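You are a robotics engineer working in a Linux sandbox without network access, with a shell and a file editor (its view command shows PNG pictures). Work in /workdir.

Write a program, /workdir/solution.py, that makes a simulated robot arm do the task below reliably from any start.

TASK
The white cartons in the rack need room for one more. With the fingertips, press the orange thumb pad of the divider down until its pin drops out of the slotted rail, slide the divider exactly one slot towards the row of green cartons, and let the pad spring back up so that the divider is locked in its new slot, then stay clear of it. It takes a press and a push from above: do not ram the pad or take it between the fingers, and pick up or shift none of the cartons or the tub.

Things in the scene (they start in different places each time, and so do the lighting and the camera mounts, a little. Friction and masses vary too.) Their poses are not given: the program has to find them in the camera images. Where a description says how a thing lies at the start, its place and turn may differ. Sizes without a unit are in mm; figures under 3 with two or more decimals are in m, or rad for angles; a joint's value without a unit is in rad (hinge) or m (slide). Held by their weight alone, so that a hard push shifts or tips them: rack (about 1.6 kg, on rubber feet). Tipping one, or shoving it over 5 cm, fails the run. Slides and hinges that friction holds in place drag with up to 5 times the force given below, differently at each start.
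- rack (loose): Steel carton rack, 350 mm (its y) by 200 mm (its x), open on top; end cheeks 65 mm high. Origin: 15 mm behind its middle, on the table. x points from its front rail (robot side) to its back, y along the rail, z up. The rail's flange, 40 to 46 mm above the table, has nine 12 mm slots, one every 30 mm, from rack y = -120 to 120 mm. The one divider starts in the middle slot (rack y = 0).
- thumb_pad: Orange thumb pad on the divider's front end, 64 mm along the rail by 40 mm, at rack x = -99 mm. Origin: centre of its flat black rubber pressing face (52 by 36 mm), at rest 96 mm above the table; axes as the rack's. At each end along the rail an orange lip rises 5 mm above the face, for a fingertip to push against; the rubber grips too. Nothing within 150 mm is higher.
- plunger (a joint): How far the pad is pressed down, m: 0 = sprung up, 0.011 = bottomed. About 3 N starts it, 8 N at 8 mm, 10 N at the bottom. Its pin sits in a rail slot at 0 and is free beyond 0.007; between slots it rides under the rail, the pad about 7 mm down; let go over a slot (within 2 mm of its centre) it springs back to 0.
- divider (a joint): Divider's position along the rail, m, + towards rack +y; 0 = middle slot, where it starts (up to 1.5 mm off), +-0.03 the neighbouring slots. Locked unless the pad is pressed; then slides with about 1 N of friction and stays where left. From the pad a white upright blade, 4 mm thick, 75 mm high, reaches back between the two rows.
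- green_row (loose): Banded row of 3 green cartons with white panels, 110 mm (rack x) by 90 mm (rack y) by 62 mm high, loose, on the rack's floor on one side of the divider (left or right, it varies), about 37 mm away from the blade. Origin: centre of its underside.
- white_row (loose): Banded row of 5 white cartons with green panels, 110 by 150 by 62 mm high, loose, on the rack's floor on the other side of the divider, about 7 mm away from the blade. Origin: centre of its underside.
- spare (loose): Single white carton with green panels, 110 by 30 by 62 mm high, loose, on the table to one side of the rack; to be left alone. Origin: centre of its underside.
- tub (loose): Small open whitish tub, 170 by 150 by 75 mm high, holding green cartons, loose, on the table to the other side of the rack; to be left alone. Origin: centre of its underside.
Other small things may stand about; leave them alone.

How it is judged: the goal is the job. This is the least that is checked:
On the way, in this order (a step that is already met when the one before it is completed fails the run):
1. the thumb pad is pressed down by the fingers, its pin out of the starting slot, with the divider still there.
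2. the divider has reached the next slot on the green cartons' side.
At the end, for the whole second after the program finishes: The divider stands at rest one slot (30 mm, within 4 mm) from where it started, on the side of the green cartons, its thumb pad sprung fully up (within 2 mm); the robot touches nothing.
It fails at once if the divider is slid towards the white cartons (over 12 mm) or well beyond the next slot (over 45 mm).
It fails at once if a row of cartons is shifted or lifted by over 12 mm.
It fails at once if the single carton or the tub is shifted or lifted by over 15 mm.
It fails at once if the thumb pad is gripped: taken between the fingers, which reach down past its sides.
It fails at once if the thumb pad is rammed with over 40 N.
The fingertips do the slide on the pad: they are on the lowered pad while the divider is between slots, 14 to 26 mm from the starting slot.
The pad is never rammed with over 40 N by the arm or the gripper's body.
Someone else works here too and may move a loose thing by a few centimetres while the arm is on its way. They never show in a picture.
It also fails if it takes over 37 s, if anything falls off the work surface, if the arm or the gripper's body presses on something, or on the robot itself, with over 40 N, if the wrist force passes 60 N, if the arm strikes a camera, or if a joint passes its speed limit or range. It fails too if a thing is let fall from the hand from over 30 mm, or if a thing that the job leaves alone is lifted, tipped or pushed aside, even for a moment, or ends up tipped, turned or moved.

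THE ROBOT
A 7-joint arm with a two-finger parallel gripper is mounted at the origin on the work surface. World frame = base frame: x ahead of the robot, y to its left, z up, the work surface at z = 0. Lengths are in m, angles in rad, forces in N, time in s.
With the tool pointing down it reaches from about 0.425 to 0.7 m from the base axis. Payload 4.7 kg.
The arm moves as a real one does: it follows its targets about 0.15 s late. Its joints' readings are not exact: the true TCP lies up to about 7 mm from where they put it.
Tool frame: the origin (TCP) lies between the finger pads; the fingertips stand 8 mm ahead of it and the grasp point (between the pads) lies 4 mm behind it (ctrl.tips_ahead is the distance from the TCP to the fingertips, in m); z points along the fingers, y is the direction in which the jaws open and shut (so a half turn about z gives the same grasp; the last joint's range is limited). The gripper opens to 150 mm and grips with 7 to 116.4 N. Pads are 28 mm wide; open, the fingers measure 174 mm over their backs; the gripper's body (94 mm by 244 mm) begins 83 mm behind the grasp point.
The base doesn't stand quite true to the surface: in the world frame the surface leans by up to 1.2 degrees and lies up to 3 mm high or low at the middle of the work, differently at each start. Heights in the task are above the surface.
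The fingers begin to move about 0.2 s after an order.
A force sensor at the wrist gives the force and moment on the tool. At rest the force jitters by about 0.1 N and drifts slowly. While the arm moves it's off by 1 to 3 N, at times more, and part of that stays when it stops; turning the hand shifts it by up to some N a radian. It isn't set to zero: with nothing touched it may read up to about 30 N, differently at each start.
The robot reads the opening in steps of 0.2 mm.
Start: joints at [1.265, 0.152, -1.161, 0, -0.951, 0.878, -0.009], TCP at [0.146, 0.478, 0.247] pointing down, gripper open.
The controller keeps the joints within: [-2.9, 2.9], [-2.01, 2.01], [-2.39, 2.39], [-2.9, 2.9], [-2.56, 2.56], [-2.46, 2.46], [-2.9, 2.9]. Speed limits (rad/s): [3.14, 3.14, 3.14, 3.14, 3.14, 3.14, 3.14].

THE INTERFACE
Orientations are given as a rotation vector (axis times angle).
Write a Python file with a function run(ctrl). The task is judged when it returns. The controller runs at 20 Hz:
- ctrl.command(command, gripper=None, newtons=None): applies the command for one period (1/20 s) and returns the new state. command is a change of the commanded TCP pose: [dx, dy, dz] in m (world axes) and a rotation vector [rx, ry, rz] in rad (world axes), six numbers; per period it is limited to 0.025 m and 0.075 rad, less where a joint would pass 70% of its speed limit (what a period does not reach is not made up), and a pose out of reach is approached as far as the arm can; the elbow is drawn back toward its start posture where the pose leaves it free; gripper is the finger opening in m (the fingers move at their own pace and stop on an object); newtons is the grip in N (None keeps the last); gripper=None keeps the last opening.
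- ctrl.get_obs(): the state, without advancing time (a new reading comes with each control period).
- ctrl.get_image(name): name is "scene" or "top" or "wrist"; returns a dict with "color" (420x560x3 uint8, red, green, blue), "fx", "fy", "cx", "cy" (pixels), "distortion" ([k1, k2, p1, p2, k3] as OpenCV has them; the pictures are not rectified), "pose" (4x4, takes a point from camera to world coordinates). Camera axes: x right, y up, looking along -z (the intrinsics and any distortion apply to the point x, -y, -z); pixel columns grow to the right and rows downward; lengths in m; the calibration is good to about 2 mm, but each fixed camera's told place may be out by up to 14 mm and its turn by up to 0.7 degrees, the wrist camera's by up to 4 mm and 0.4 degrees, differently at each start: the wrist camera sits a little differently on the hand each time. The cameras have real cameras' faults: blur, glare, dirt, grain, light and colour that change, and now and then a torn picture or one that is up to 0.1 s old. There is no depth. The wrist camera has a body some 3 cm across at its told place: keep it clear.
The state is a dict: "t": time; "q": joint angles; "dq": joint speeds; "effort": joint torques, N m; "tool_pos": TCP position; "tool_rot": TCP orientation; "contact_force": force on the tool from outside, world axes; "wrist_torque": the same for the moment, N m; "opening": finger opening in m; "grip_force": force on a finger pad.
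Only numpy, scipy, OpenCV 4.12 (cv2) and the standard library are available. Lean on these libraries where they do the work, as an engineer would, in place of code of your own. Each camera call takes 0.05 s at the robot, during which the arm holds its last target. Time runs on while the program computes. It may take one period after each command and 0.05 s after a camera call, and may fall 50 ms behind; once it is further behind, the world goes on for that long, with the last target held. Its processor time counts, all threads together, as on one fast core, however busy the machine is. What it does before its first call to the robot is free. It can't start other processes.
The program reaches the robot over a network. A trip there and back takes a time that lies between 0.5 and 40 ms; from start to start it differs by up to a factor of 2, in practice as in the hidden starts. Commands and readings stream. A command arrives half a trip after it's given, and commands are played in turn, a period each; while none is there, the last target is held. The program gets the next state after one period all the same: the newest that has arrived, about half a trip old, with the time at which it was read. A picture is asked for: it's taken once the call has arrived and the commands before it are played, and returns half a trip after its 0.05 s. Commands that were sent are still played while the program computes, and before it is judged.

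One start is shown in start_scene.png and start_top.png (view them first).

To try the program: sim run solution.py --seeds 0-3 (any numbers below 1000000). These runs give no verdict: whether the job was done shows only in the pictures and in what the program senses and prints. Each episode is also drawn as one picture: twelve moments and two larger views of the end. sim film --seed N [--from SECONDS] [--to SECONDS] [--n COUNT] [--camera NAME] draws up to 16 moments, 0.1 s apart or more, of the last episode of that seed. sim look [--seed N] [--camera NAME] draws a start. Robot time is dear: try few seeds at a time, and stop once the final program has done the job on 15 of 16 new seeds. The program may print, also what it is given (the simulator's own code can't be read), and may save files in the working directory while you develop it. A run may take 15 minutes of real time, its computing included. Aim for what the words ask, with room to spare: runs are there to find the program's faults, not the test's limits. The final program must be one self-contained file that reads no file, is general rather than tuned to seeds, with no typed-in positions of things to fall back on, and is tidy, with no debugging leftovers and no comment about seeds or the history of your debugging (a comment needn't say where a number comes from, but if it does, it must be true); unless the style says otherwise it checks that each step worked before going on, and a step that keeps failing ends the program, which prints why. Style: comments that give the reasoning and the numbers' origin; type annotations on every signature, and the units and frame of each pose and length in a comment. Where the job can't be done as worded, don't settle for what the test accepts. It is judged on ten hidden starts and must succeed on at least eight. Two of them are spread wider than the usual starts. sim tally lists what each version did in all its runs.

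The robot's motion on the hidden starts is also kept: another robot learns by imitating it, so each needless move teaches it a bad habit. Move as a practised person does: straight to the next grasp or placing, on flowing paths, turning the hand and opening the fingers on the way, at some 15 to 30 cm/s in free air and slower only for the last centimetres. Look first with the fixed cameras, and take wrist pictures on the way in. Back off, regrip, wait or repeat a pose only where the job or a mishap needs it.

View /workdir/start_scene.png

View /workdir/start_top.png

```bash
cd /workdir; ls -la; sim --help; sim run --help; sim look --help; sim film --help; nproc; python3 -V
```

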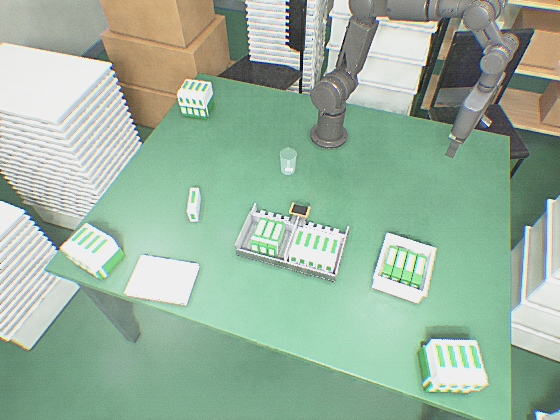

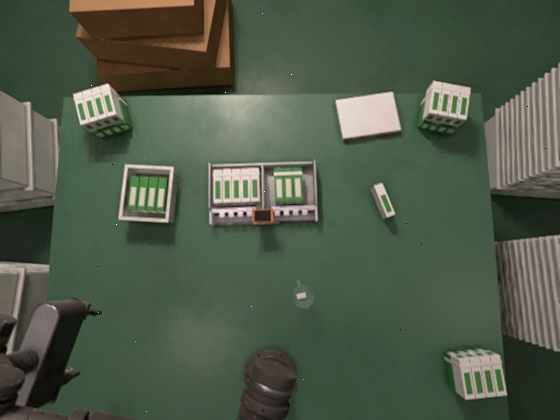

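```text
total 704
drwxr-xr-x  3 agent agent   4096 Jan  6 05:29 .
drwxr-xr-x 23 root  root    4096 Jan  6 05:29 ..
drwxr-xr-x  2 agent agent   4096 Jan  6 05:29 pics
-rw-r--r--  1 agent agent 420515 Jan  1  1970 start_scene.png
-rw-r--r--  1 agent agent 285502 Jan  1  1970 start_top.png
usage: sim [-h] {run,look,film,tally} ...

positional arguments:
  {run,look,film,tally}

options:
  -h, --help            show this help message and exit
usage: sim run [-h] [--seeds SEEDS] [--film] program

positional arguments:
  program

options:
  -h, --help     show this help message and exit
  --seeds SEEDS
  --film
usage: sim look [-h] [--seed SEED] [--camera CAMERA]

options:
  -h, --help       show this help message and exit
  --seed SEED
  --camera CAMERA
usage: sim film [-h] [--seed SEED] [--from START] [--to STOP] [--n N]
                [--camera CAMERA]

options:
  -h, --help       show this help message and exit
  --seed SEED
  --from START
  --to STOP
  --n N
  --camera CAMERA
4
Python 3.13.15
```

```bash
cd /workdir; mkdir -p dev; cat > dev/grab.py <<'E'
import numpy as np, pickle, time, os
def run(ctrl):
    o=ctrl.get_obs(); print(o, ctrl.tips_ahead, [a for a in dir(ctrl) if not a.startswith('_')])
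    d={n:ctrl.get_image(n) for n in ('scene','top','wrist')}
    d['obs']=o
    for n in ('scene','top','wrist'): print(n,{k:v for k,v in d[n].items() if k!='color'})
    pickle.dump(d,open('/workdir/dev/g_%d.pkl'%(time.time()*10),'wb'))
E
sim run dev/grab.py --seeds 0; ls dev pics; sim look --seed 1; sim look --seed 1 --camera wrist
```

```text
seed 0: ran (1.55 s)
  peaks (forces smoothed over 0.04 s; joint_speed as a share of its limit): {'wrist_N': 0.04, 'joint_speed': 0.0}
  printed:
    {'t': 0.0, 'q': array([ 1.2656991 ,  0.15837777, -1.16093378,  0.00444156, -0.95606249,
            0.87857378, -0.00930779]), 'dq': array([-2.80937657e-03, -6.03859715e-04,  5.49009589e-05, -3.02069322e-04,
            1.01074542e-03,  2.11998430e-03,  3.13590537e-04]), 'effort': array([-9.52012967e-02, -2.88926081e+01,  3.46398827e+01, -9.14073054e-01,
            2.76628919e+00,  5.68149168e-03,  3.65613191e-03]), 'tool_pos': array([0.14323533, 0.47660443, 0.24259027]), 'tool_rot': array([ 1.86381526, -2.51341405,  0.0059233 ]), 'contact_force': array([  5.48319054,  10.40662996, -17.42268025]), 'wrist_torque': array([ 0.44681597, -0.05101189,  0.10879711]), 'grip_force': 0.0, 'opening': 0.14996800000000002} 0.008 ['MotionError', 'command', 'get_image', 'get_obs', 'tips_ahead']
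    scene {'fx': 400.5341666666667, 'fy': 400.5341666666667, 'cx': 279.5, 'cy': 209.5, 'distortion': array([-0.,  0.,  0.,  0.,  0.]), 'pose': array([[-0.34435347, -0.75693181,  0.55540518,  1.28741964],
           [ 0.938549  , -0.29227611,  0.18357682,  0.21430903],
           [ 0.02337653,  0.5844903 ,  0.81106389,  1.23061911],
           [ 0.        ,  0.        ,  0.        ,  1.        ]])}
    top {'fx': 378.0991666666667, 'fy': 377.6208333333334, 'cx': 283.57166666666666, 'cy': 209.75083333333333, 'distortion': array([-0.0562 ,  0.06441,  0.0006 ,  0.00081, -0.02084]), 'pose': array([[-0.01300602,  0.9883489 , -0.15164859,  0.3475915 ],
           [-0.99986503, -0.01437744, -0.00795035, -0.07510112],
           [-0.01003804,  0.15152472,  0.9884025 ,  1.26958279],
           [ 0.        ,  0.        ,  0.        ,  1.        ]])}
    wrist {'fx': 204.45074135090613, 'fy': 204.0009884678748, 'cx': 283.25716639209224, 'cy': 213.40939044481053, 'distortion': array([0., 0., 0., 0., 0.]), 'pose': array([[ 0.95675522,  0.28018021,  0.07822089,  0.1775016 ],
           [-0.29083275,  0.92685009,  0.2374136 ,  0.54874838],
           [-0.00598045, -0.2498959 ,  0.96825424,  0.43675215],
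           [ 0.        ,  0.        ,  0.        ,  1.        ]])}
1 run
dev:
g_17992133985.pkl
grab.py

pics:
picture: /workdir/pics/look_1.png
picture: /workdir/pics/look_2.png
```

View /workdir/pics/look_1.png

View /workdir/pics/look_2.png

```bash
cd /workdir; python3 -c "
import pickle,glob,cv2,numpy as np
d=pickle.load(open(glob.glob('dev/g_*')[0],'rb'))
a=cv2.resize(d['top']['color'][130:260,180:350],None,fx=6,fy=6,interpolation=cv2.INTER_CUBIC)
b=cv2.resize(d['scene']['color'][180:310,210:380],None,fx=6,fy=6,interpolation=cv2.INTER_CUBIC)
cv2.imwrite('dev/a.png',np.vstack([a,b])[...,::-1])"
```

View /workdir/dev/a.png

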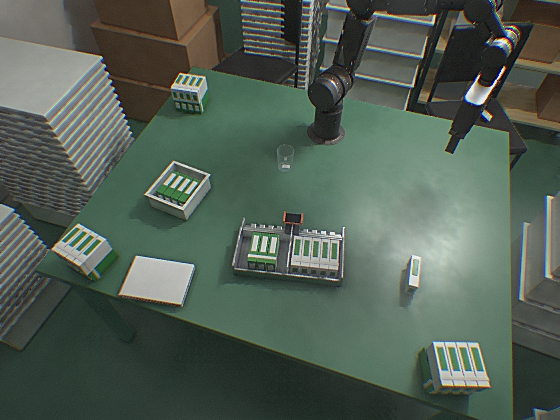

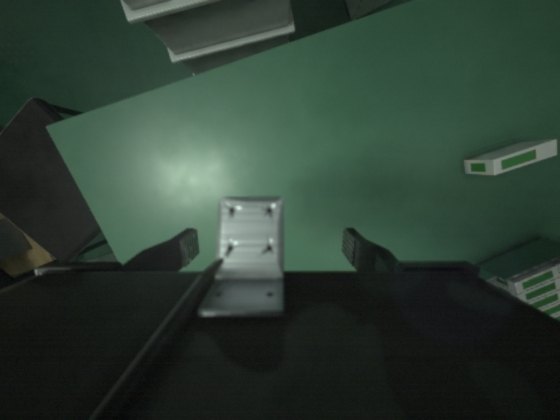

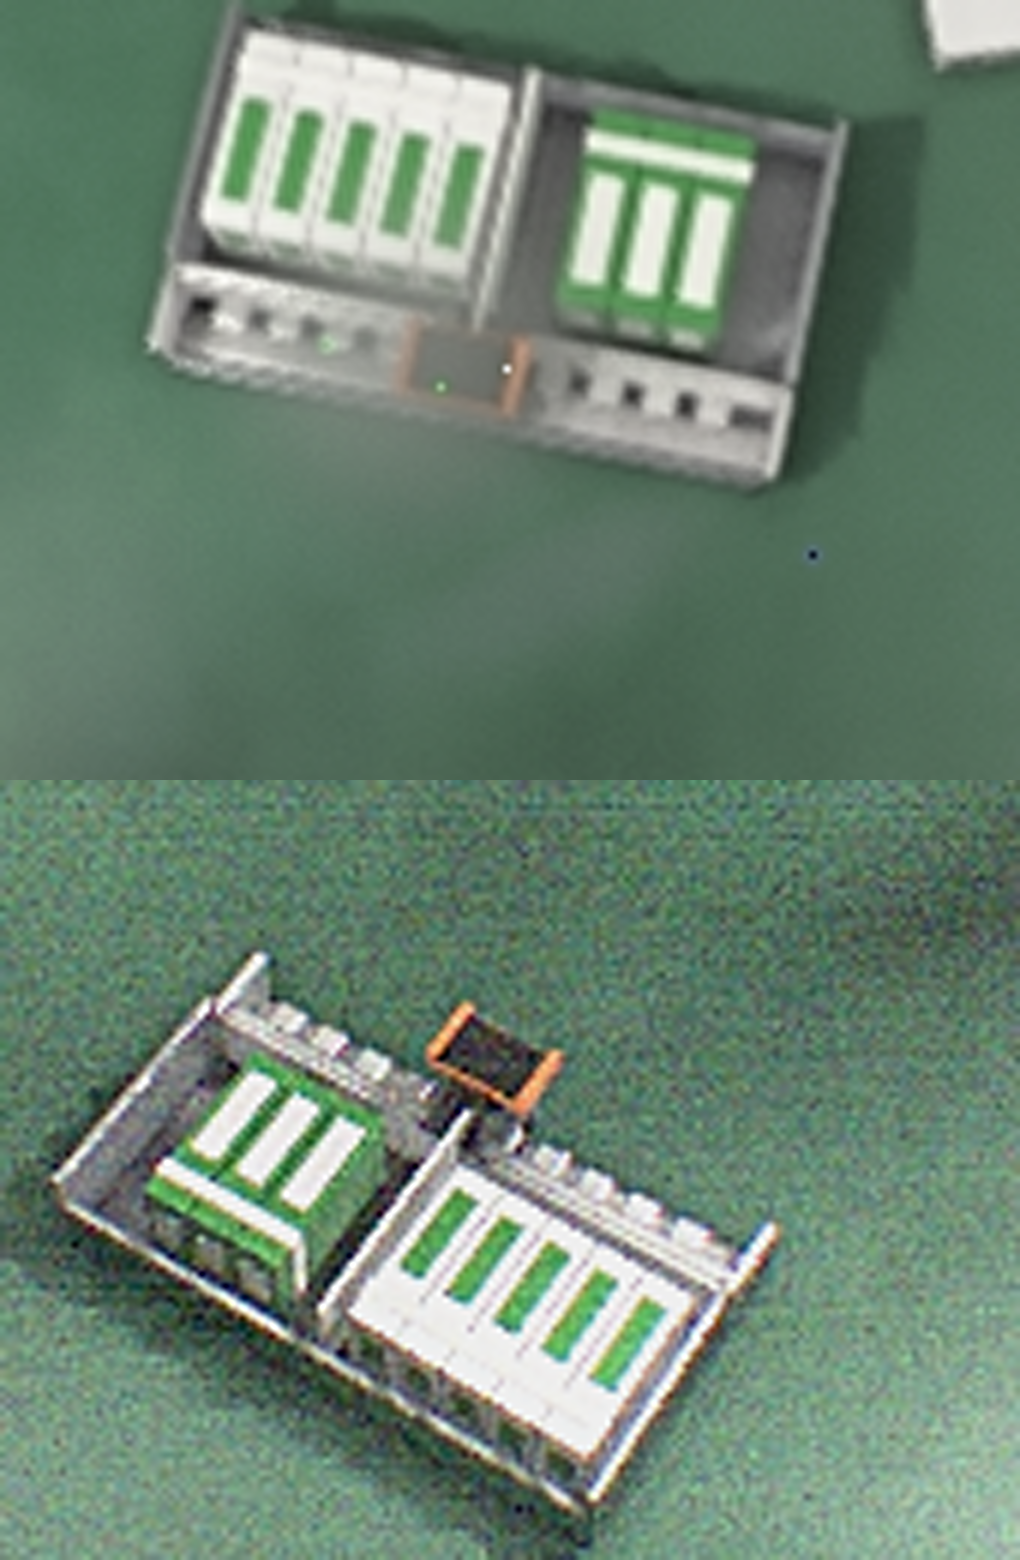

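```bash
cd /workdir; mkdir -p dev/looks; for s in $(seq 0 23); do for c in top scene; do p=$(sim look --seed $s --camera $c | awk '{print $2}'); mv $p dev/looks/${c}_$s.png; done; done
python3 -c "
import cv2,numpy as np
for c,sl in (('top',np.s_[90:330,120:440]),('scene',np.s_[130:370,130:450])):
    ims=[cv2.imread(f'dev/looks/{c}_{s}.png')[sl] for s in range(24)]
    cv2.imwrite(f'dev/{c}.png',np.vstack([np.hstack(ims[i*4:i*4+4]) for i in range(6)]))"
```

View /workdir/dev/top.png

View /workdir/dev/scene.png

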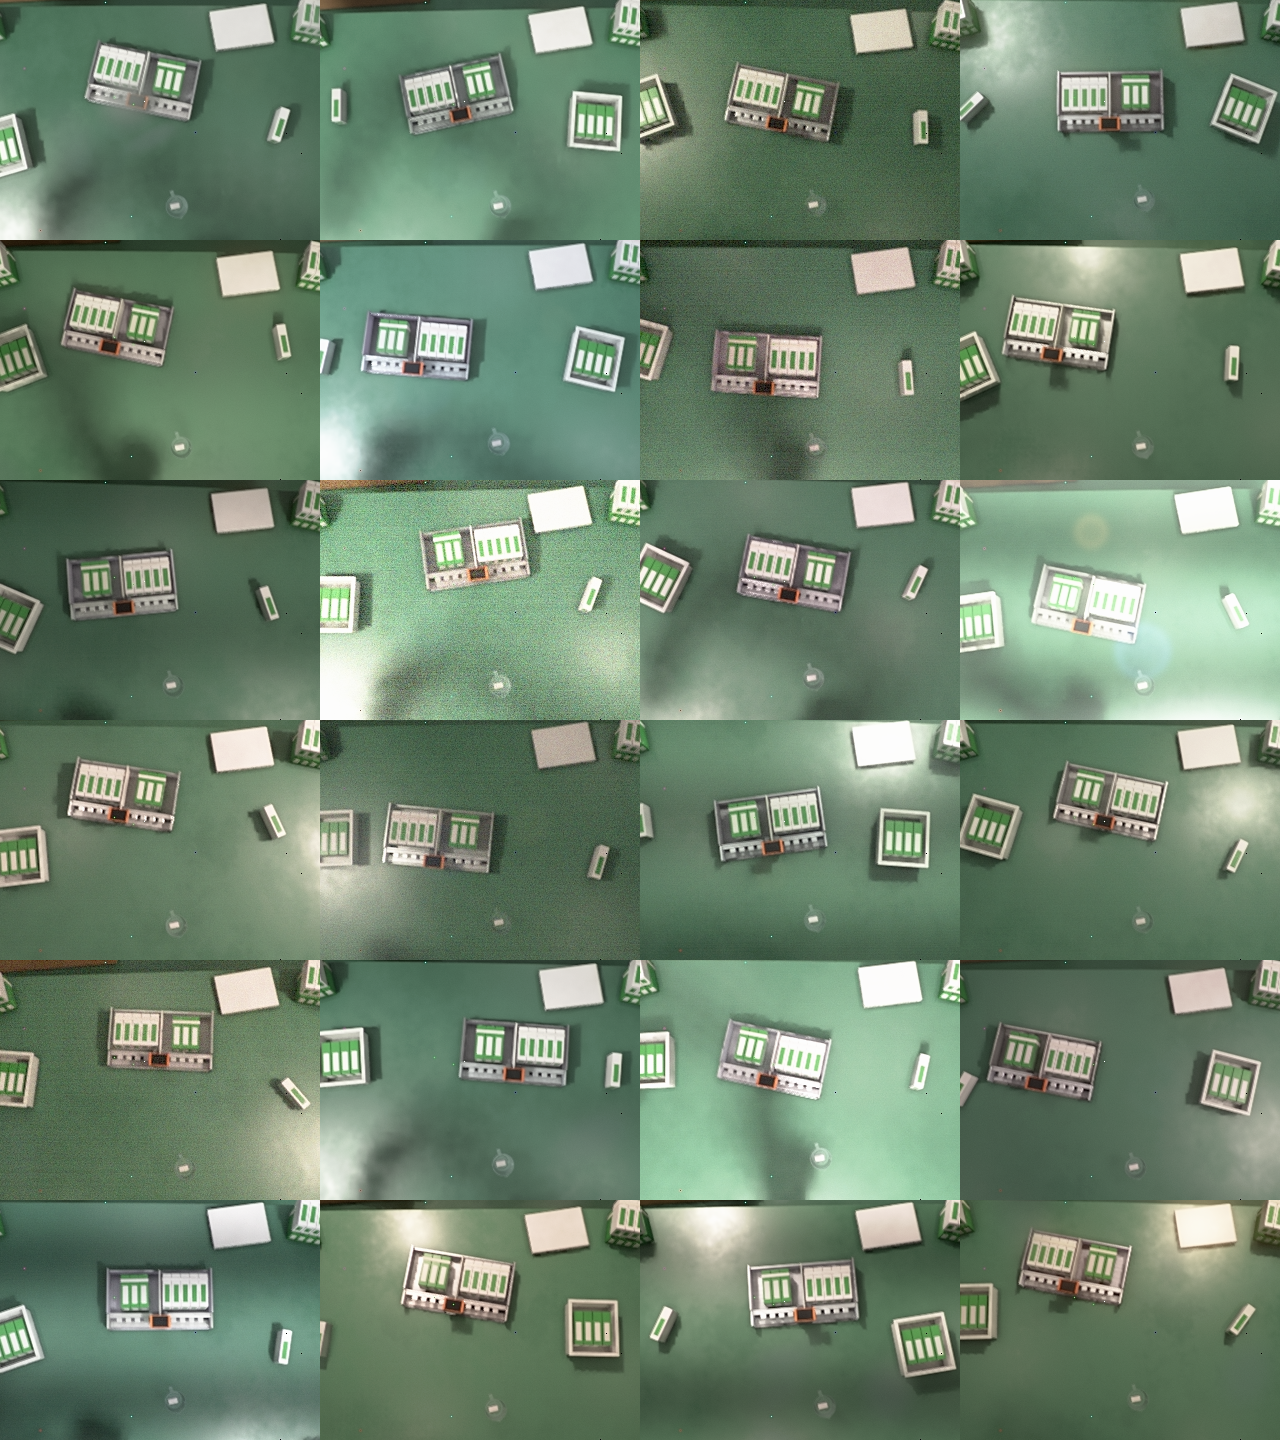

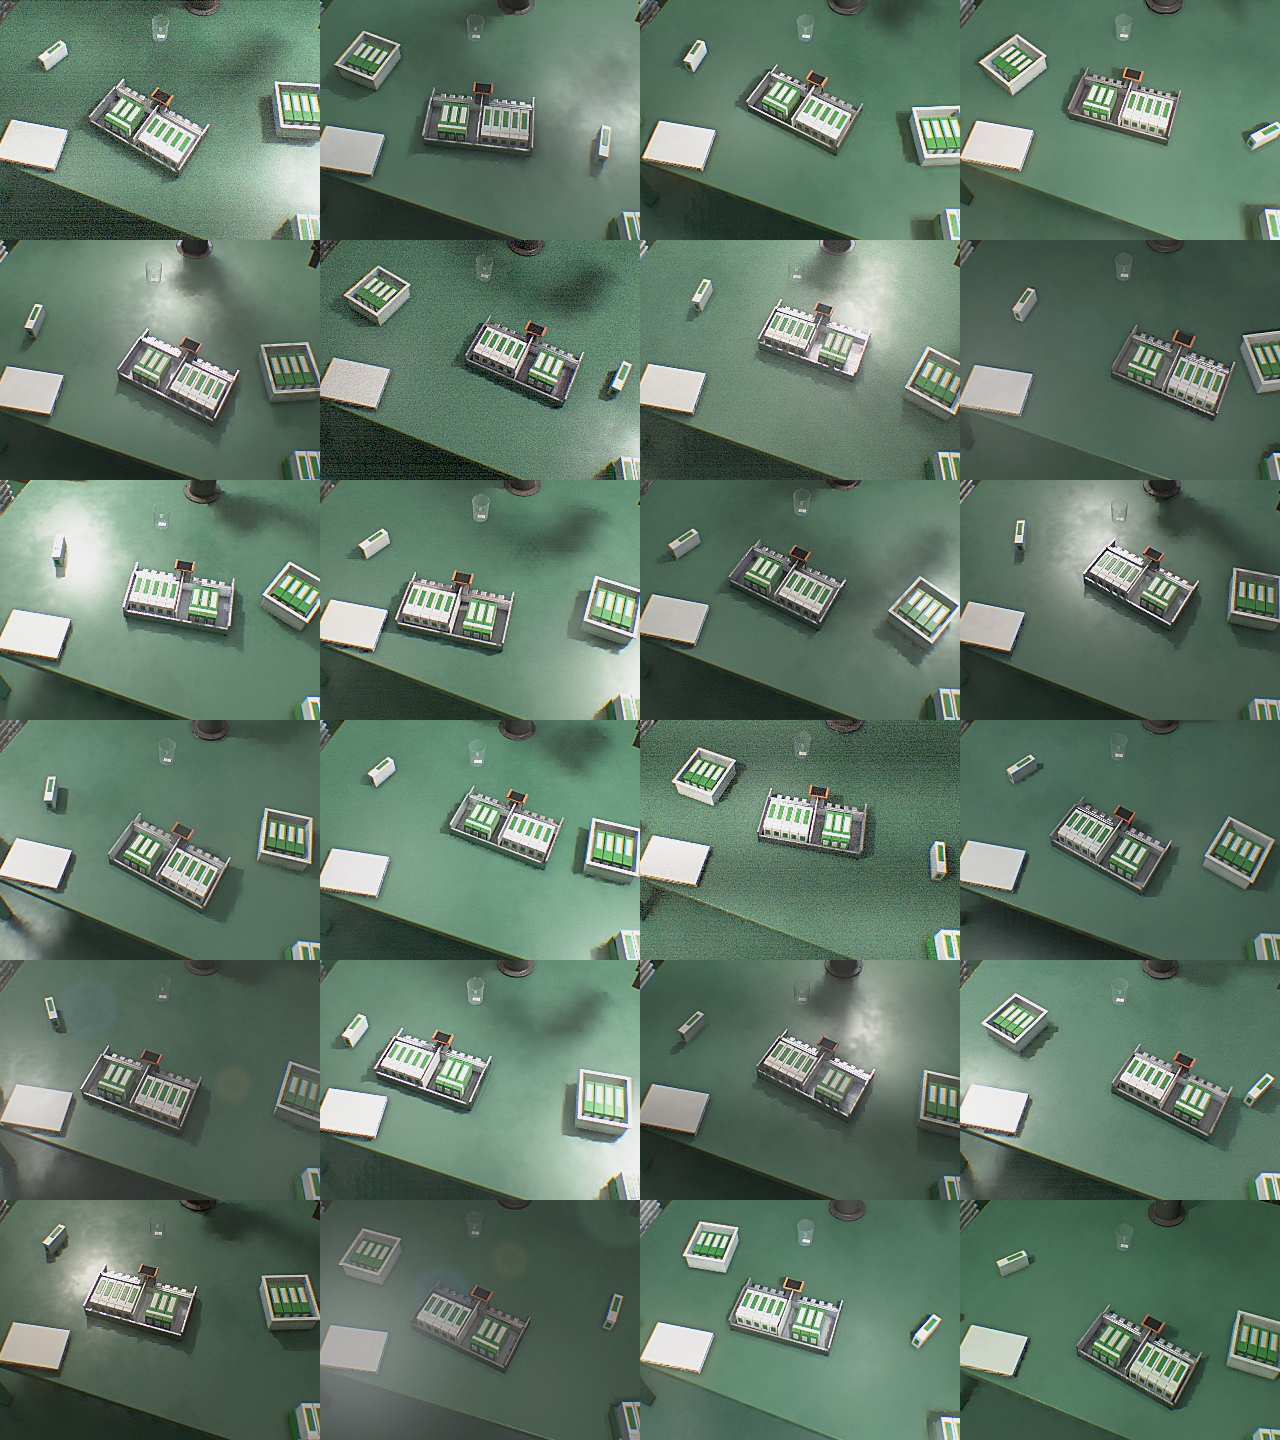

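```bash
cd /workdir; cat > dev/fly.py <<'E'
import numpy as np, pickle, cv2
from scipy.spatial.transform import Rotation as Rot
def back(im,uv,z):
    K=np.array([[im['fx'],0,im['cx']],[0,im['fy'],im['cy']],[0,0,1]])
    n=cv2.undistortPoints(np.array(uv,float).reshape(-1,1,2),K,im['distortion']).reshape(2)
    d=im['pose'][:3,:3]@np.array([n[0],-n[1],-1]); c=im['pose'][:3,3]
    return c+d*(z-c[2])/d[2]
def run(ctrl):
    o=ctrl.get_obs(); rec=[]; log=[]
    d={n:ctrl.get_image(n) for n in ('scene','top','wrist')}; d['obs']=o; rec.append(d)
    im=d['top']; c=im['color'].astype(int); m=(c[...,0]-c[...,1]>35); m[:120]=0; m[280:]=0; m[:,:150]=0;m[:,400:]=0
    v,u=np.nonzero(m); pad=back(im,[(np.percentile(u,3)+np.percentile(u,97))/2,(np.percentile(v,3)+np.percentile(v,97))/2],0.096); print(pad)
    P=o['tool_pos'].copy(); R=Rot.from_rotvec(o['tool_rot'])
    Rg=Rot.from_matrix(np.diag([-1,1,-1.]))
    def go(p,T,g=None):
        nonlocal P,R
        p0=P.copy(); R0=R; w=(Rg*R0.inv()).as_rotvec(); n=int(T*20)
        for i in range(1,n+1):
            s=i/n; s=s*s*(3-2*s); pn=p0+(p-p0)*s; Rn=Rot.from_rotvec(w*s)*R0
            o=ctrl.command(np.r_[pn-P,(Rn*R.inv()).as_rotvec()],gripper=g); P=pn;R=Rn; log.append((P,o))
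    def snap(names=('wrist',)):
        for i in range(7): log.append((P,ctrl.command(np.zeros(6))))
        d={n:ctrl.get_image(n) for n in names}; d['obs']=ctrl.get_obs(); rec.append(d); print(d['obs']['tool_pos']-P,d['obs']['opening'],d['obs']['q'].round(2),d['obs']['contact_force'])
    go(pad+[-.04,.09,.12],2.5,0.06); snap()
    go(pad+[-.06,0,.10],.8,0.03); snap()
    go(pad+[-.06,0,.04],.7,0.0); snap()
    go(pad+[0,.06,.04],.7,0.0); snap()
    go(pad+[0,0,.025],.7,0.0); snap(('wrist','top','scene'))
    go(pad+[0,0,.025],.1,0.02); snap()
    pickle.dump((rec,log),open('/workdir/dev/fly.pkl','wb'))
E
sim run dev/fly.py --seeds 3; python3 -c "
import pickle,cv2,numpy as np
rec,log=pickle.load(open('dev/fly.pkl','rb'))
ims=[r['wrist']['color'] for r in rec[1:]]+[rec[5]['top']['color'],rec[5]['scene']['color']]
cv2.imwrite('dev/a.png',np.vstack([np.hstack(ims[i*2:i*2+2]) for i in range(4)])[...,::-1])"
```

View /workdir/dev/a.png

```text
seed 3: ran (9.82 s)
  peaks (forces smoothed over 0.04 s; joint_speed as a share of its limit): {'wrist_N': 3.99, 'joint_speed': 0.22}
  printed:
    [0.49083597 0.00124692 0.096     ]
    [-0.00052603  0.0022962   0.00386421] 0.06006 [ 0.2   0.03 -1.35 -0.01 -0.98  0.78  0.19] [ 5.15905901 -1.70475683  0.13602202]
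    [-0.00012697  0.005758    0.00414567] 0.03003 [ 0.01 -0.05 -1.47 -0.   -1.    0.72 -0.  ] [4.6226751  0.56655924 0.6018906 ]
    [-8.48525719e-05  2.17962381e-03  4.20603239e-03] 0.000546 [ 0.   -0.04 -1.6  -0.   -0.95  0.62 -0.  ] [ 5.16963742 -1.222972    0.17036716]
    [-0.00031608  0.00336151  0.00371993] 0.000546 [ 0.13  0.13 -1.43 -0.   -0.89  0.67  0.12] [ 5.13828882 -1.33102056  0.80649322]
    [-0.0003195   0.00353407  0.00399778] 0.000546 [ 0.01  0.13 -1.47 -0.01 -0.89  0.65 -0.  ] [ 5.23804444 -1.65716379  0.18537495]
    [-0.00034355  0.00228598  0.00396   ] 0.019838 [ 0.    0.13 -1.47 -0.01 -0.89  0.65 -0.  ] [ 4.7699287  -1.73426815  0.01952906]
seed 3 drawn, picture: /workdir/pics/film_2_3.png
1 run
```

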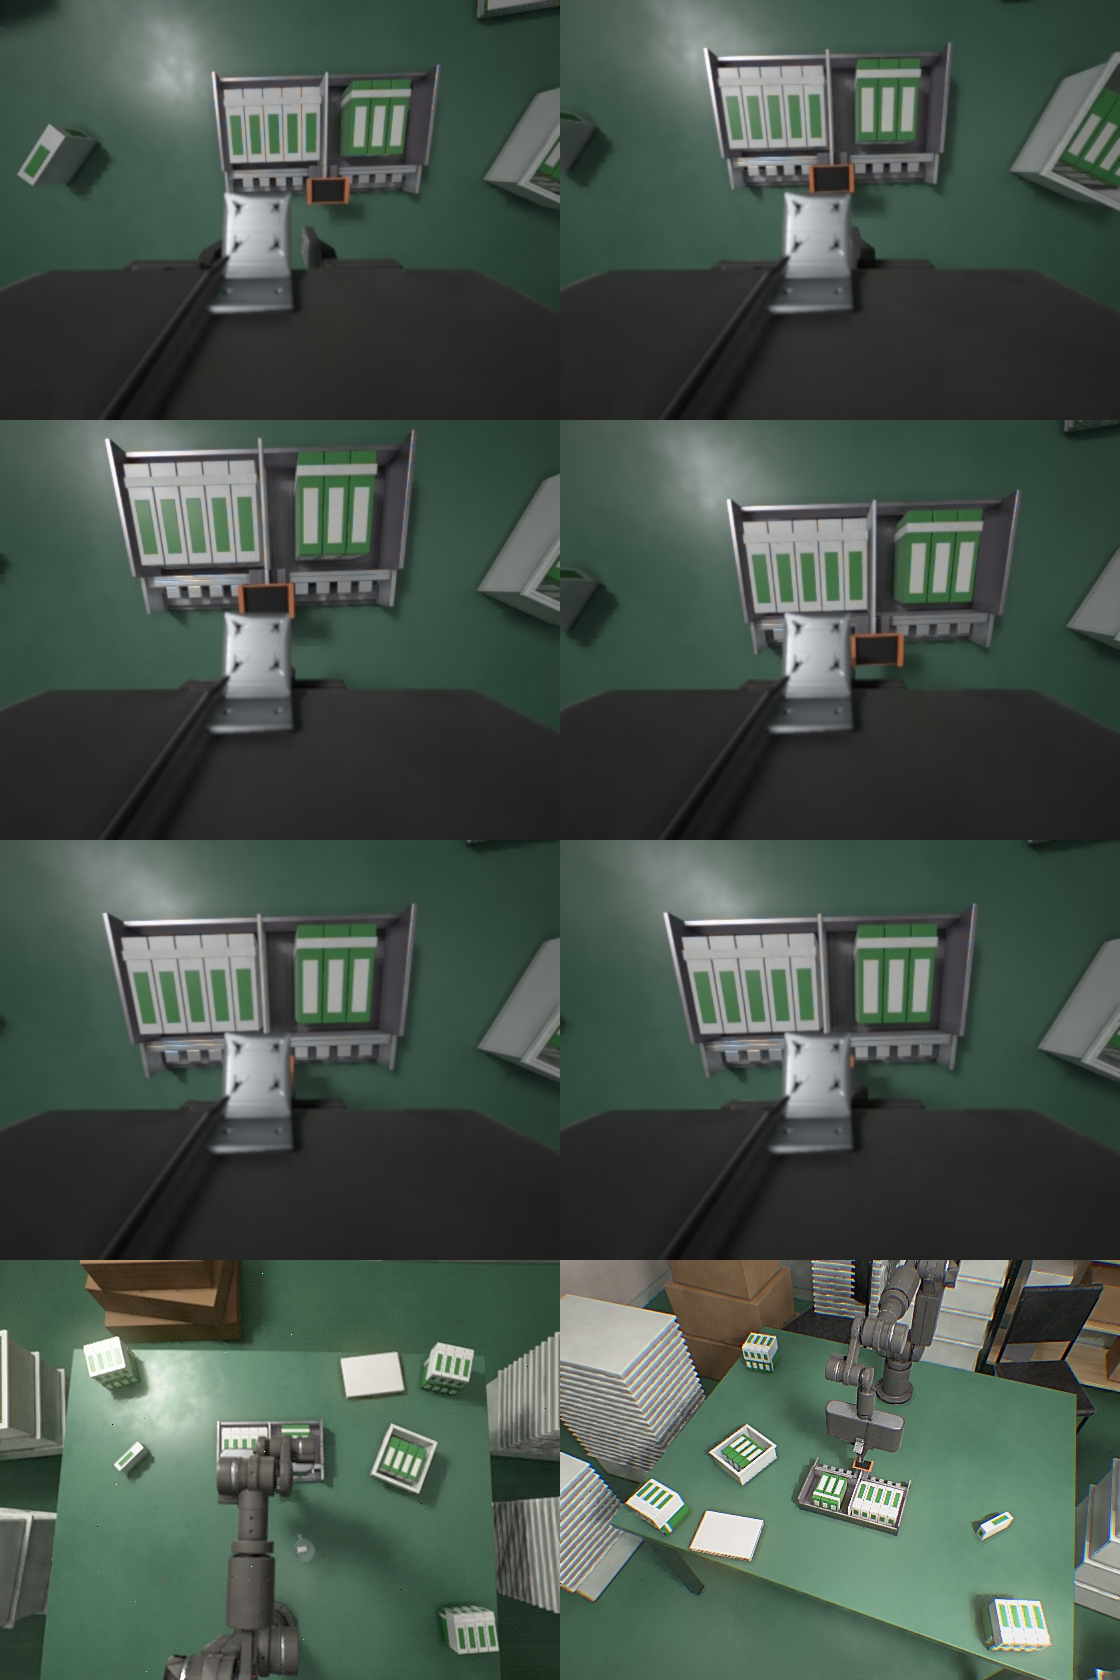

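```bash
cd /workdir; cat > dev/u.py <<'E'
import numpy as np, cv2, pickle
def proj(im,P):
    T=im['pose']; q=(np.asarray(P,float).reshape(-1,3)-T[:3,3])@T[:3,:3]*[1,-1,-1]
    K=np.array([[im['fx'],0,im['cx']],[0,im['fy'],im['cy']],[0,0,1]])
    x,y=q[:,0]/q[:,2],q[:,1]/q[:,2]; k1,k2,p1,p2,k3=im['distortion']; r=x*x+y*y; f=1+r*(k1+r*(k2+r*k3))
    return np.c_[(x*f+2*p1*x*y+p2*(r+2*x*x))*im['fx']+im['cx'],(y*f+p1*(r+2*y*y)+2*p2*x*y)*im['fy']+im['cy']]
def rect(im,c,z,xr,yr,res):
    X,Y=np.meshgrid(np.arange(xr[1],xr[0],-res),np.arange(yr[1],yr[0],-res),indexing='ij')
    uv=proj(im,np.c_[X.ravel()+c[0],Y.ravel()+c[1],np.full(X.size,z)]).astype(np.float32).reshape(*X.shape,2)
    return cv2.remap(im['color'],uv,None,cv2.INTER_CUBIC)
E
cat > dev/t1.py <<'E'
from u import *
from scipy.spatial.transform import Rotation as Rot
rec,log=pickle.load(open('fly.pkl','rb'))
for r in rec:
    o=r['obs'];R=Rot.from_rotvec(o['tool_rot']).as_matrix();T=r['wrist']['pose']
    print((R.T@(T[:3,3]-o['tool_pos'])).round(4),Rot.from_matrix(R.T@T[:3,:3]).as_euler('xyz',degrees=True).round(2),o['tool_rot'].round(4))
for P,o in log[:125]: print(round(o['t'],3),(P*1e3).round(1),((o['tool_pos']-P)*1e3).round(1),o['contact_force'].round(1),round(o['opening'],3))
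out=[cv2.resize(rec[i]['wrist']['color'][0:260,90:430],None,fx=4,fy=4,interpolation=cv2.INTER_CUBIC) for i in (3,4)]
cv2.imwrite('a.png',np.vstack([out[0][:850],out[1][250:]])[...,::-1])
E
cd dev; python3 t1.py
```

View /workdir/dev/a.png

```text
[-0.0766 -0.011  -0.1952] [ 1.6623e+02 -9.0000e-02 -8.9980e+01] [ 1.8556 -2.5206  0.0049]
[-0.0765 -0.011  -0.195 ] [ 1.6622e+02 -9.0000e-02 -8.9980e+01] [-0.0078  3.1307 -0.0062]
[-0.0766 -0.0117 -0.1951] [ 1.6622e+02 -5.0000e-02 -8.9900e+01] [-0.02    3.1302 -0.0058]
[-0.0765 -0.011  -0.1953] [ 1.6623e+02 -9.0000e-02 -9.0000e+01] [-0.0077  3.1298 -0.0063]
[-0.0765 -0.011  -0.195 ] [ 1.6623e+02 -9.0000e-02 -8.9980e+01] [-0.0087  3.13   -0.0042]
[-0.0766 -0.0124 -0.1951] [ 1.6623e+02 -7.0000e-02 -8.9810e+01] [-0.0128  3.1305 -0.0082]
[-0.0766 -0.0107 -0.1951] [ 1.6622e+02 -9.0000e-02 -9.0000e+01] [-0.0092  3.1306 -0.0082]
0.283 [146.8 475.6 242.5] [-0.4  0.6  0.2] [4.3 0.  0.5] 0.15
0.333 [147.9 474.2 242.5] [-1.4  1.9  0.3] [4.7 0.1 0.8] 0.15
0.383 [149.6 472.1 242.3] [-3.2  4.1  0.4] [4.3 0.4 0.7] 0.15
0.433 [152.  469.  242.1] [-5.5  7.1  0.6] [4.4 0.2 0.5] 0.15
0.483 [155.  465.3 241.8] [-8.1 10.9  1.4] [ 4.3 -0.3 -0.9] 0.149
0.533 [158.6 460.7 241.5] [-10.2  15.6   3.9] [ 4.  -0.2  0.9] 0.143
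0.583 [162.7 455.5 241.2] [-12.2  20.6   6.1] [3.6 2.8 1.8] 0.133
0.633 [167.3 449.6 240.8] [-14.4  23.2   6.7] [4.4 0.9 1.8] 0.122
0.683 [172.5 443.1 240.3] [-17.   24.7   6.5] [4.3 0.6 0.3] 0.112
0.733 [178.1 436.  239.8] [-19.3  26.5   6.4] [ 4.1  0.8 -0.1] 0.101
0.783 [184.2 428.4 239.3] [-21.5  28.3   6.5] [ 3.7  0.6 -0.8] 0.09
0.833 [190.6 420.2 238.7] [-23.5  30.    6.5] [ 4.2  2.  -0.9] 0.079
0.883 [197.5 411.5 238.1] [-25.1  31.7   6.6] [3.2 1.7 0.1] 0.068
0.933 [204.7 402.4 237.5] [-25.9  33.2   6.7] [ 4.5 -0.1  0.4] 0.063
0.983 [212.2 392.9 236.8] [-26.8  34.7   6.9] [ 4.5  0.8 -0.1] 0.061
1.033 [220.  383.  236.2] [-27.5  36.1   7.1] [ 4.2  0.9 -1.1] 0.06
1.083 [228.1 372.8 235.4] [-28.4  37.4   7.2] [ 4.9 -0.7 -1.4] 0.06
1.133 [236.4 362.3 234.7] [-29.2  38.7   7.4] [ 4.7  0.7 -0.5] 0.06
1.183 [244.9 351.6 234. ] [-29.9  39.8   7.5] [ 5.  -0.8 -0.3] 0.06
1.233 [253.6 340.6 233.2] [-30.6  40.8   7.6] [4.2 0.7 0.9] 0.06
1.283 [262.4 329.4 232.5] [-31.1  41.7   7.7] [ 5.3 -0.3 -0.1] 0.06
1.333 [271.4 318.1 231.7] [-31.6  42.5   7.8] [ 4.9 -0.7  0.9] 0.06
1.383 [280.4 306.7 230.9] [-32.   43.1   7.9] [ 4.2 -0.7  1.3] 0.06
1.433 [289.5 295.2 230.1] [-32.2  43.6   7.9] [5.8 0.1 1.4] 0.06
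1.483 [298.7 283.6 229.3] [-32.4  44.    8. ] [ 6.  -0.6 -0.8] 0.06
1.533 [307.8 272.1 228.5] [-32.4  44.2   8. ] [ 4.6 -1.9 -0. ] 0.06
1.583 [316.9 260.6 227.7] [-32.4  44.4   8. ] [ 3.8 -1.2  1.2] 0.06
1.633 [325.9 249.2 226.9] [-32.3  44.3   8. ] [ 4.3 -1.5  0.8] 0.06
1.683 [334.9 237.9 226.1] [-32.1  44.2   8. ] [ 6.7 -0.5  1.1] 0.06
1.733 [343.7 226.7 225.4] [-31.7  43.9   8. ] [ 7.1 -1.9  1.6] 0.06
1.783 [352.4 215.7 224.6] [-31.3  43.5   8. ] [ 5.5 -0.7 -0.1] 0.06
1.833 [360.9 204.9 223.9] [-31.   42.8   7.9] [ 5.2 -2.7  0.6] 0.06
1.883 [369.2 194.4 223.1] [-30.8  41.6   8.1] [ 4.9 -1.9 -2.5] 0.06
1.933 [377.3 184.2 222.4] [-30.5  40.2   9. ] [ 5.7 -2.5  0.6] 0.06
1.983 [385.1 174.4 221.7] [-30.3  38.2   9. ] [ 6.  -1.4  1.5] 0.06
2.033 [392.6 164.9 221.1] [-30.3  36.1   7.8] [ 3.6 -0.6  0.6] 0.06
2.083 [399.8 155.8 220.5] [-30.   33.8   6.4] [ 4.1 -0.6  1.3] 0.06
2.133 [406.7 147.1 219.9] [-29.5  31.2   5.1] [ 4.2 -2.2  0.3] 0.06
2.183 [413.1 138.9 219.3] [-28.2  28.6   4.5] [ 5.8 -3.5 -0.8] 0.06
2.233 [419.2 131.3 218.8] [-26.9  27.5   4.4] [ 5.2 -1.3  1. ] 0.06
2.283 [424.8 124.2 218.3] [-25.3  25.9   4.3] [ 6.3 -1.4  0.5] 0.06
2.333 [430.  117.6 217.8] [-23.6  24.2   4.1] [ 5.9 -0.6  0.1] 0.06
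2.383 [434.6 111.8 217.4] [-21.7  22.4   4. ] [ 4.5 -1.   1.5] 0.06
2.433 [438.7 106.5 217.1] [-19.9  20.4   3.9] [ 5.6 -2.2  1.6] 0.06
2.483 [442.3 102.  216.7] [-18.3  18.1   3.7] [ 4.8 -2.6 -0.1] 0.06
2.533 [445.3  98.2 216.5] [-16.5  15.7   3.5] [ 4.9 -2.2  1.1] 0.06
2.583 [447.7  95.2 216.3] [-14.6  13.3   3.4] [ 5.3 -2.4 -1.1] 0.06
2.633 [449.4  93.  216.1] [-12.2  11.    3.4] [ 6.1 -1.8 -0.8] 0.06
2.683 [450.5  91.7 216. ] [-9.4  8.8  3.6] [ 5.5 -2.1 -0.8] 0.06
2.733 [450.8  91.2 216. ] [-6.6  6.4  3.6] [ 6.1 -1.8  0.6] 0.06
2.783 [450.8  91.2 216. ] [-4.3  4.3  3.6] [ 5.5 -2.6  0.3] 0.06
2.833 [450.8  91.2 216. ] [-2.7  3.   3.6] [ 5.5 -2.   0.5] 0.06
2.883 [450.8  91.2 216. ] [-1.8  2.4  3.6] [ 5.2 -2.2  0.4] 0.06
2.933 [450.8  91.2 216. ] [-1.3  2.2  3.7] [ 5.2 -1.7  0.3] 0.06
2.983 [450.8  91.2 216. ] [-1.   2.2  3.7] [ 5.1 -1.8  0.2] 0.06
3.033 [450.8  91.2 216. ] [-0.8  2.3  3.8] [ 5.1 -1.6  0.1] 0.06
3.083 [450.8  91.2 216. ] [-0.7  2.3  3.8] [ 4.9 -1.5 -0. ] 0.06
3.217 [450.6  90.2 215.8] [-0.2  3.3  4.1] [ 5.2 -1.9  0.4] 0.06
3.267 [450.   87.4 215.1] [0.5 6.  4.7] [ 5.4 -1.7  0.2] 0.06
3.317 [449.   82.9 214.2] [ 1.5 10.1  5.7] [ 5.1 -1.5  0.3] 0.06
3.367 [447.7  77.2 212.9] [ 2.9 15.5  7. ] [ 4.8 -1.6 -0.2] 0.06
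3.417 [446.2  70.4 211.4] [ 4.6 21.5  8.5] [ 5.1 -1.1 -0. ] 0.059
3.467 [444.5  62.8 209.7] [ 6.  27.9 10.2] [ 5.1 -1.   0.6] 0.053
3.517 [442.7  54.6 207.9] [ 7.4 31.6 11.2] [4.7 1.  1.1] 0.043
3.567 [440.8  46.2 206. ] [ 8.7 31.8 11.5] [4.7 0.  1.4] 0.035
3.617 [439.   37.9 204.1] [ 8.4 32.  11.4] [ 4.9 -1.6 -0.3] 0.032
3.667 [437.2  29.7 202.3] [ 8.  31.8 11.3] [ 4.7 -1.6  0.5] 0.031
3.717 [435.5  22.1 200.6] [ 8.  30.9 11.3] [ 5.3 -1.6  0.7] 0.03
3.767 [434.   15.3 199.1] [ 7.7 29.2 11.1] [ 5.6 -1.3  1.1] 0.03
3.817 [432.7   9.6 197.8] [ 7.2 26.7 10.6] [ 6.4 -1.3  0.7] 0.03
3.867 [431.7   5.1 196.9] [ 6.5 23.2  9.9] [ 4.5 -1.1 -0.2] 0.03
3.917 [431.1   2.3 196.2] [ 5.6 18.5  9. ] [ 5.6 -0.9  0.8] 0.03
3.967 [430.8   1.2 196. ] [ 4.4 12.4  7.9] [ 5.  -1.7  0.7] 0.03
4.017 [430.8   1.2 196. ] [3.  5.6 6.6] [ 5.7 -2.5  0.1] 0.03
4.067 [430.8   1.2 196. ] [ 1.7 -0.9  5.5] [ 5.1 -5.  -0.1] 0.03
4.117 [430.8   1.2 196. ] [ 0.8 -3.5  5.1] [ 4.7 -3.5  0.7] 0.03
4.167 [430.8   1.2 196. ] [ 0.3 -2.5  4.8] [ 5.  -3.2  0.2] 0.03
4.217 [430.8   1.2 196. ] [0.2 0.8 4.4] [ 5.8 -0.9  0.2] 0.03
4.267 [430.8   1.2 196. ] [0.  2.5 4.3] [ 5.6 -1.6 -0. ] 0.03
4.317 [430.8   1.2 196. ] [-0.   4.1  4.2] [ 5.1 -1.5  0.2] 0.03
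4.45 [430.8   1.2 195.1] [-0.2  5.   5. ] [ 4.4 -1.3  0.7] 0.03
4.5 [430.8   1.2 192.7] [-0.2  4.6  7.4] [ 4.4 -1.9  0.5] 0.03
4.55 [430.8   1.2 188.9] [-0.1  4.3 10.9] [ 4.7 -1.4  1. ] 0.03
4.6 [430.8   1.2 184.1] [-0.2  3.9 14.8] [ 5.  -1.6  1.7] 0.03
4.65 [430.8   1.2 178.5] [-0.7  3.5 18.3] [ 5.  -1.1  1.4] 0.029
4.7 [430.8   1.2 172.4] [-1.6  3.2 21.1] [ 4.8 -1.2  1.7] 0.023
4.75 [430.8   1.2 166. ] [-2.4  2.9 23.3] [ 4.9 -1.4  0.6] 0.013
4.8 [430.8   1.2 159.6] [-2.4  2.7 24.9] [ 4.6 -1.2 -0.5] 0.005
4.85 [430.8   1.2 153.5] [-1.8  2.5 25.8] [ 4.8 -0.7 -0.7] 0.002
4.9 [430.8   1.2 147.9] [-1.3  2.4 25.9] [ 4.4 -1.  -0.2] 0.001
4.95 [430.8   1.2 143.1] [-1.   2.3 24.9] [ 3.6 -1.2  0.5] 0.001
5.0 [430.8   1.2 139.3] [-0.8  2.3 22.5] [ 5.1 -1.8 -0.5] 0.001
5.05 [430.8   1.2 136.9] [-0.9  2.2 19. ] [ 5.3 -1.9 -0.7] 0.001
5.1 [430.8   1.2 136. ] [-0.9  2.2 14.6] [ 4.9 -2.4 -0.5] 0.001
5.15 [430.8   1.2 136. ] [-0.9  2.2 10.4] [ 5.2 -1.5 -0.7] 0.001
5.2 [430.8   1.2 136. ] [-0.9  2.2  7.3] [ 4.7 -1.6 -1.1] 0.001
5.25 [430.8   1.2 136. ] [-0.8  2.2  5.6] [ 4.9 -1.6 -0.5] 0.001
5.3 [430.8   1.2 136. ] [-0.5  2.2  4.9] [ 4.9 -1.3 -0.4] 0.001
5.35 [430.8   1.2 136. ] [-0.2  2.2  4.6] [ 5.4 -1.2  0. ] 0.001
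5.4 [430.8   1.2 136. ] [-0.1  2.2  4.4] [ 5.  -1.4  0.3] 0.001
5.45 [430.8   1.2 136. ] [-0.1  2.2  4.3] [ 5.1 -1.4  0.4] 0.001
5.583 [431.7   2.1 136. ] [-1.   1.3  4.1] [ 5.1 -1.4  0.2] 0.001
5.633 [434.2   4.6 136. ] [-3.4 -1.1  4.1] [ 5.1 -1.6  0.2] 0.001
5.683 [437.9   8.3 136. ] [-7.  -4.9  3.9] [ 4.7 -1.4  0.9] 0.001
5.733 [442.7  13.1 136. ] [-11.5  -9.6   3. ] [ 4.7 -1.7  2.1] 0.001
5.783 [448.3  18.7 136. ] [-16.8 -14.6   0.8] [ 4.9 -2.3 -0.6] 0.001
5.833 [454.5  24.9 136. ] [-22.6 -19.6  -0.4] [ 2.1 -2.1 -1.1] 0.001
5.883 [460.8  31.2 136. ] [-24.5 -24.5  -0.3] [ 2.4 -2.7 -0.6] 0.001
5.933 [467.2  37.6 136. ] [-23.8 -25.9   0.8] [ 4.8 -2.3  1.1] 0.001
5.983 [473.3  43.8 136. ] [-23.  -23.2   1.7] [ 4.6 -1.7  1.2] 0.001
6.033 [478.9  49.4 136. ] [-22.3 -21.2   1.7] [ 4.6 -3.8  0.3] 0.001
6.083 [483.8  54.2 136. ] [-21.2 -18.4   1.7] [ 4.8 -0.4 -0.7] 0.001
6.133 [487.5  57.9 136. ] [-19.  -15.    1.6] [ 5.2 -0.   0.3] 0.001
6.183 [490.   60.4 136. ] [-15.8 -10.6   1.5] [ 5.8 -1.9  0.4] 0.001
6.233 [490.8  61.2 136. ] [-11.1  -4.8   1.4] [3.7 0.8 0.4] 0.001
6.283 [490.8  61.2 136. ] [-5.3 -1.1  1.5] [ 5.5 -0.3  0.3] 0.001
6.333 [490.8  61.2 136. ] [-1.8  1.5  2. ] [ 6.4 -0.6 -0.4] 0.001
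6.383 [490.8  61.2 136. ] [-1.   3.1  2.5] [ 5.4 -0.3  0.1] 0.001
6.433 [490.8  61.2 136. ] [-0.7  3.3  2.7] [ 5.2 -1.6  0.1] 0.001
6.483 [490.8  61.2 136. ] [-0.5  3.4  3. ] [ 4.8 -1.1  0.5] 0.001
6.533 [490.8  61.2 136. ] [-0.4  3.3  3.3] [ 4.6 -1.5  0.7] 0.001
6.583 [490.8  61.2 136. ] [-0.3  3.4  3.5] [ 4.8 -1.   0.6] 0.001
6.717 [490.8  60.4 135.8] [-0.3  4.3  4. ] [ 4.7 -1.   0.4] 0.001
6.767 [490.8  57.9 135.2] [-0.3  6.7  4.7] [ 5.  -1.3  0.5] 0.001
6.817 [490.8  54.2 134.2] [-0.3 10.5  5.6] [ 4.8 -1.3  0.8] 0.001
```

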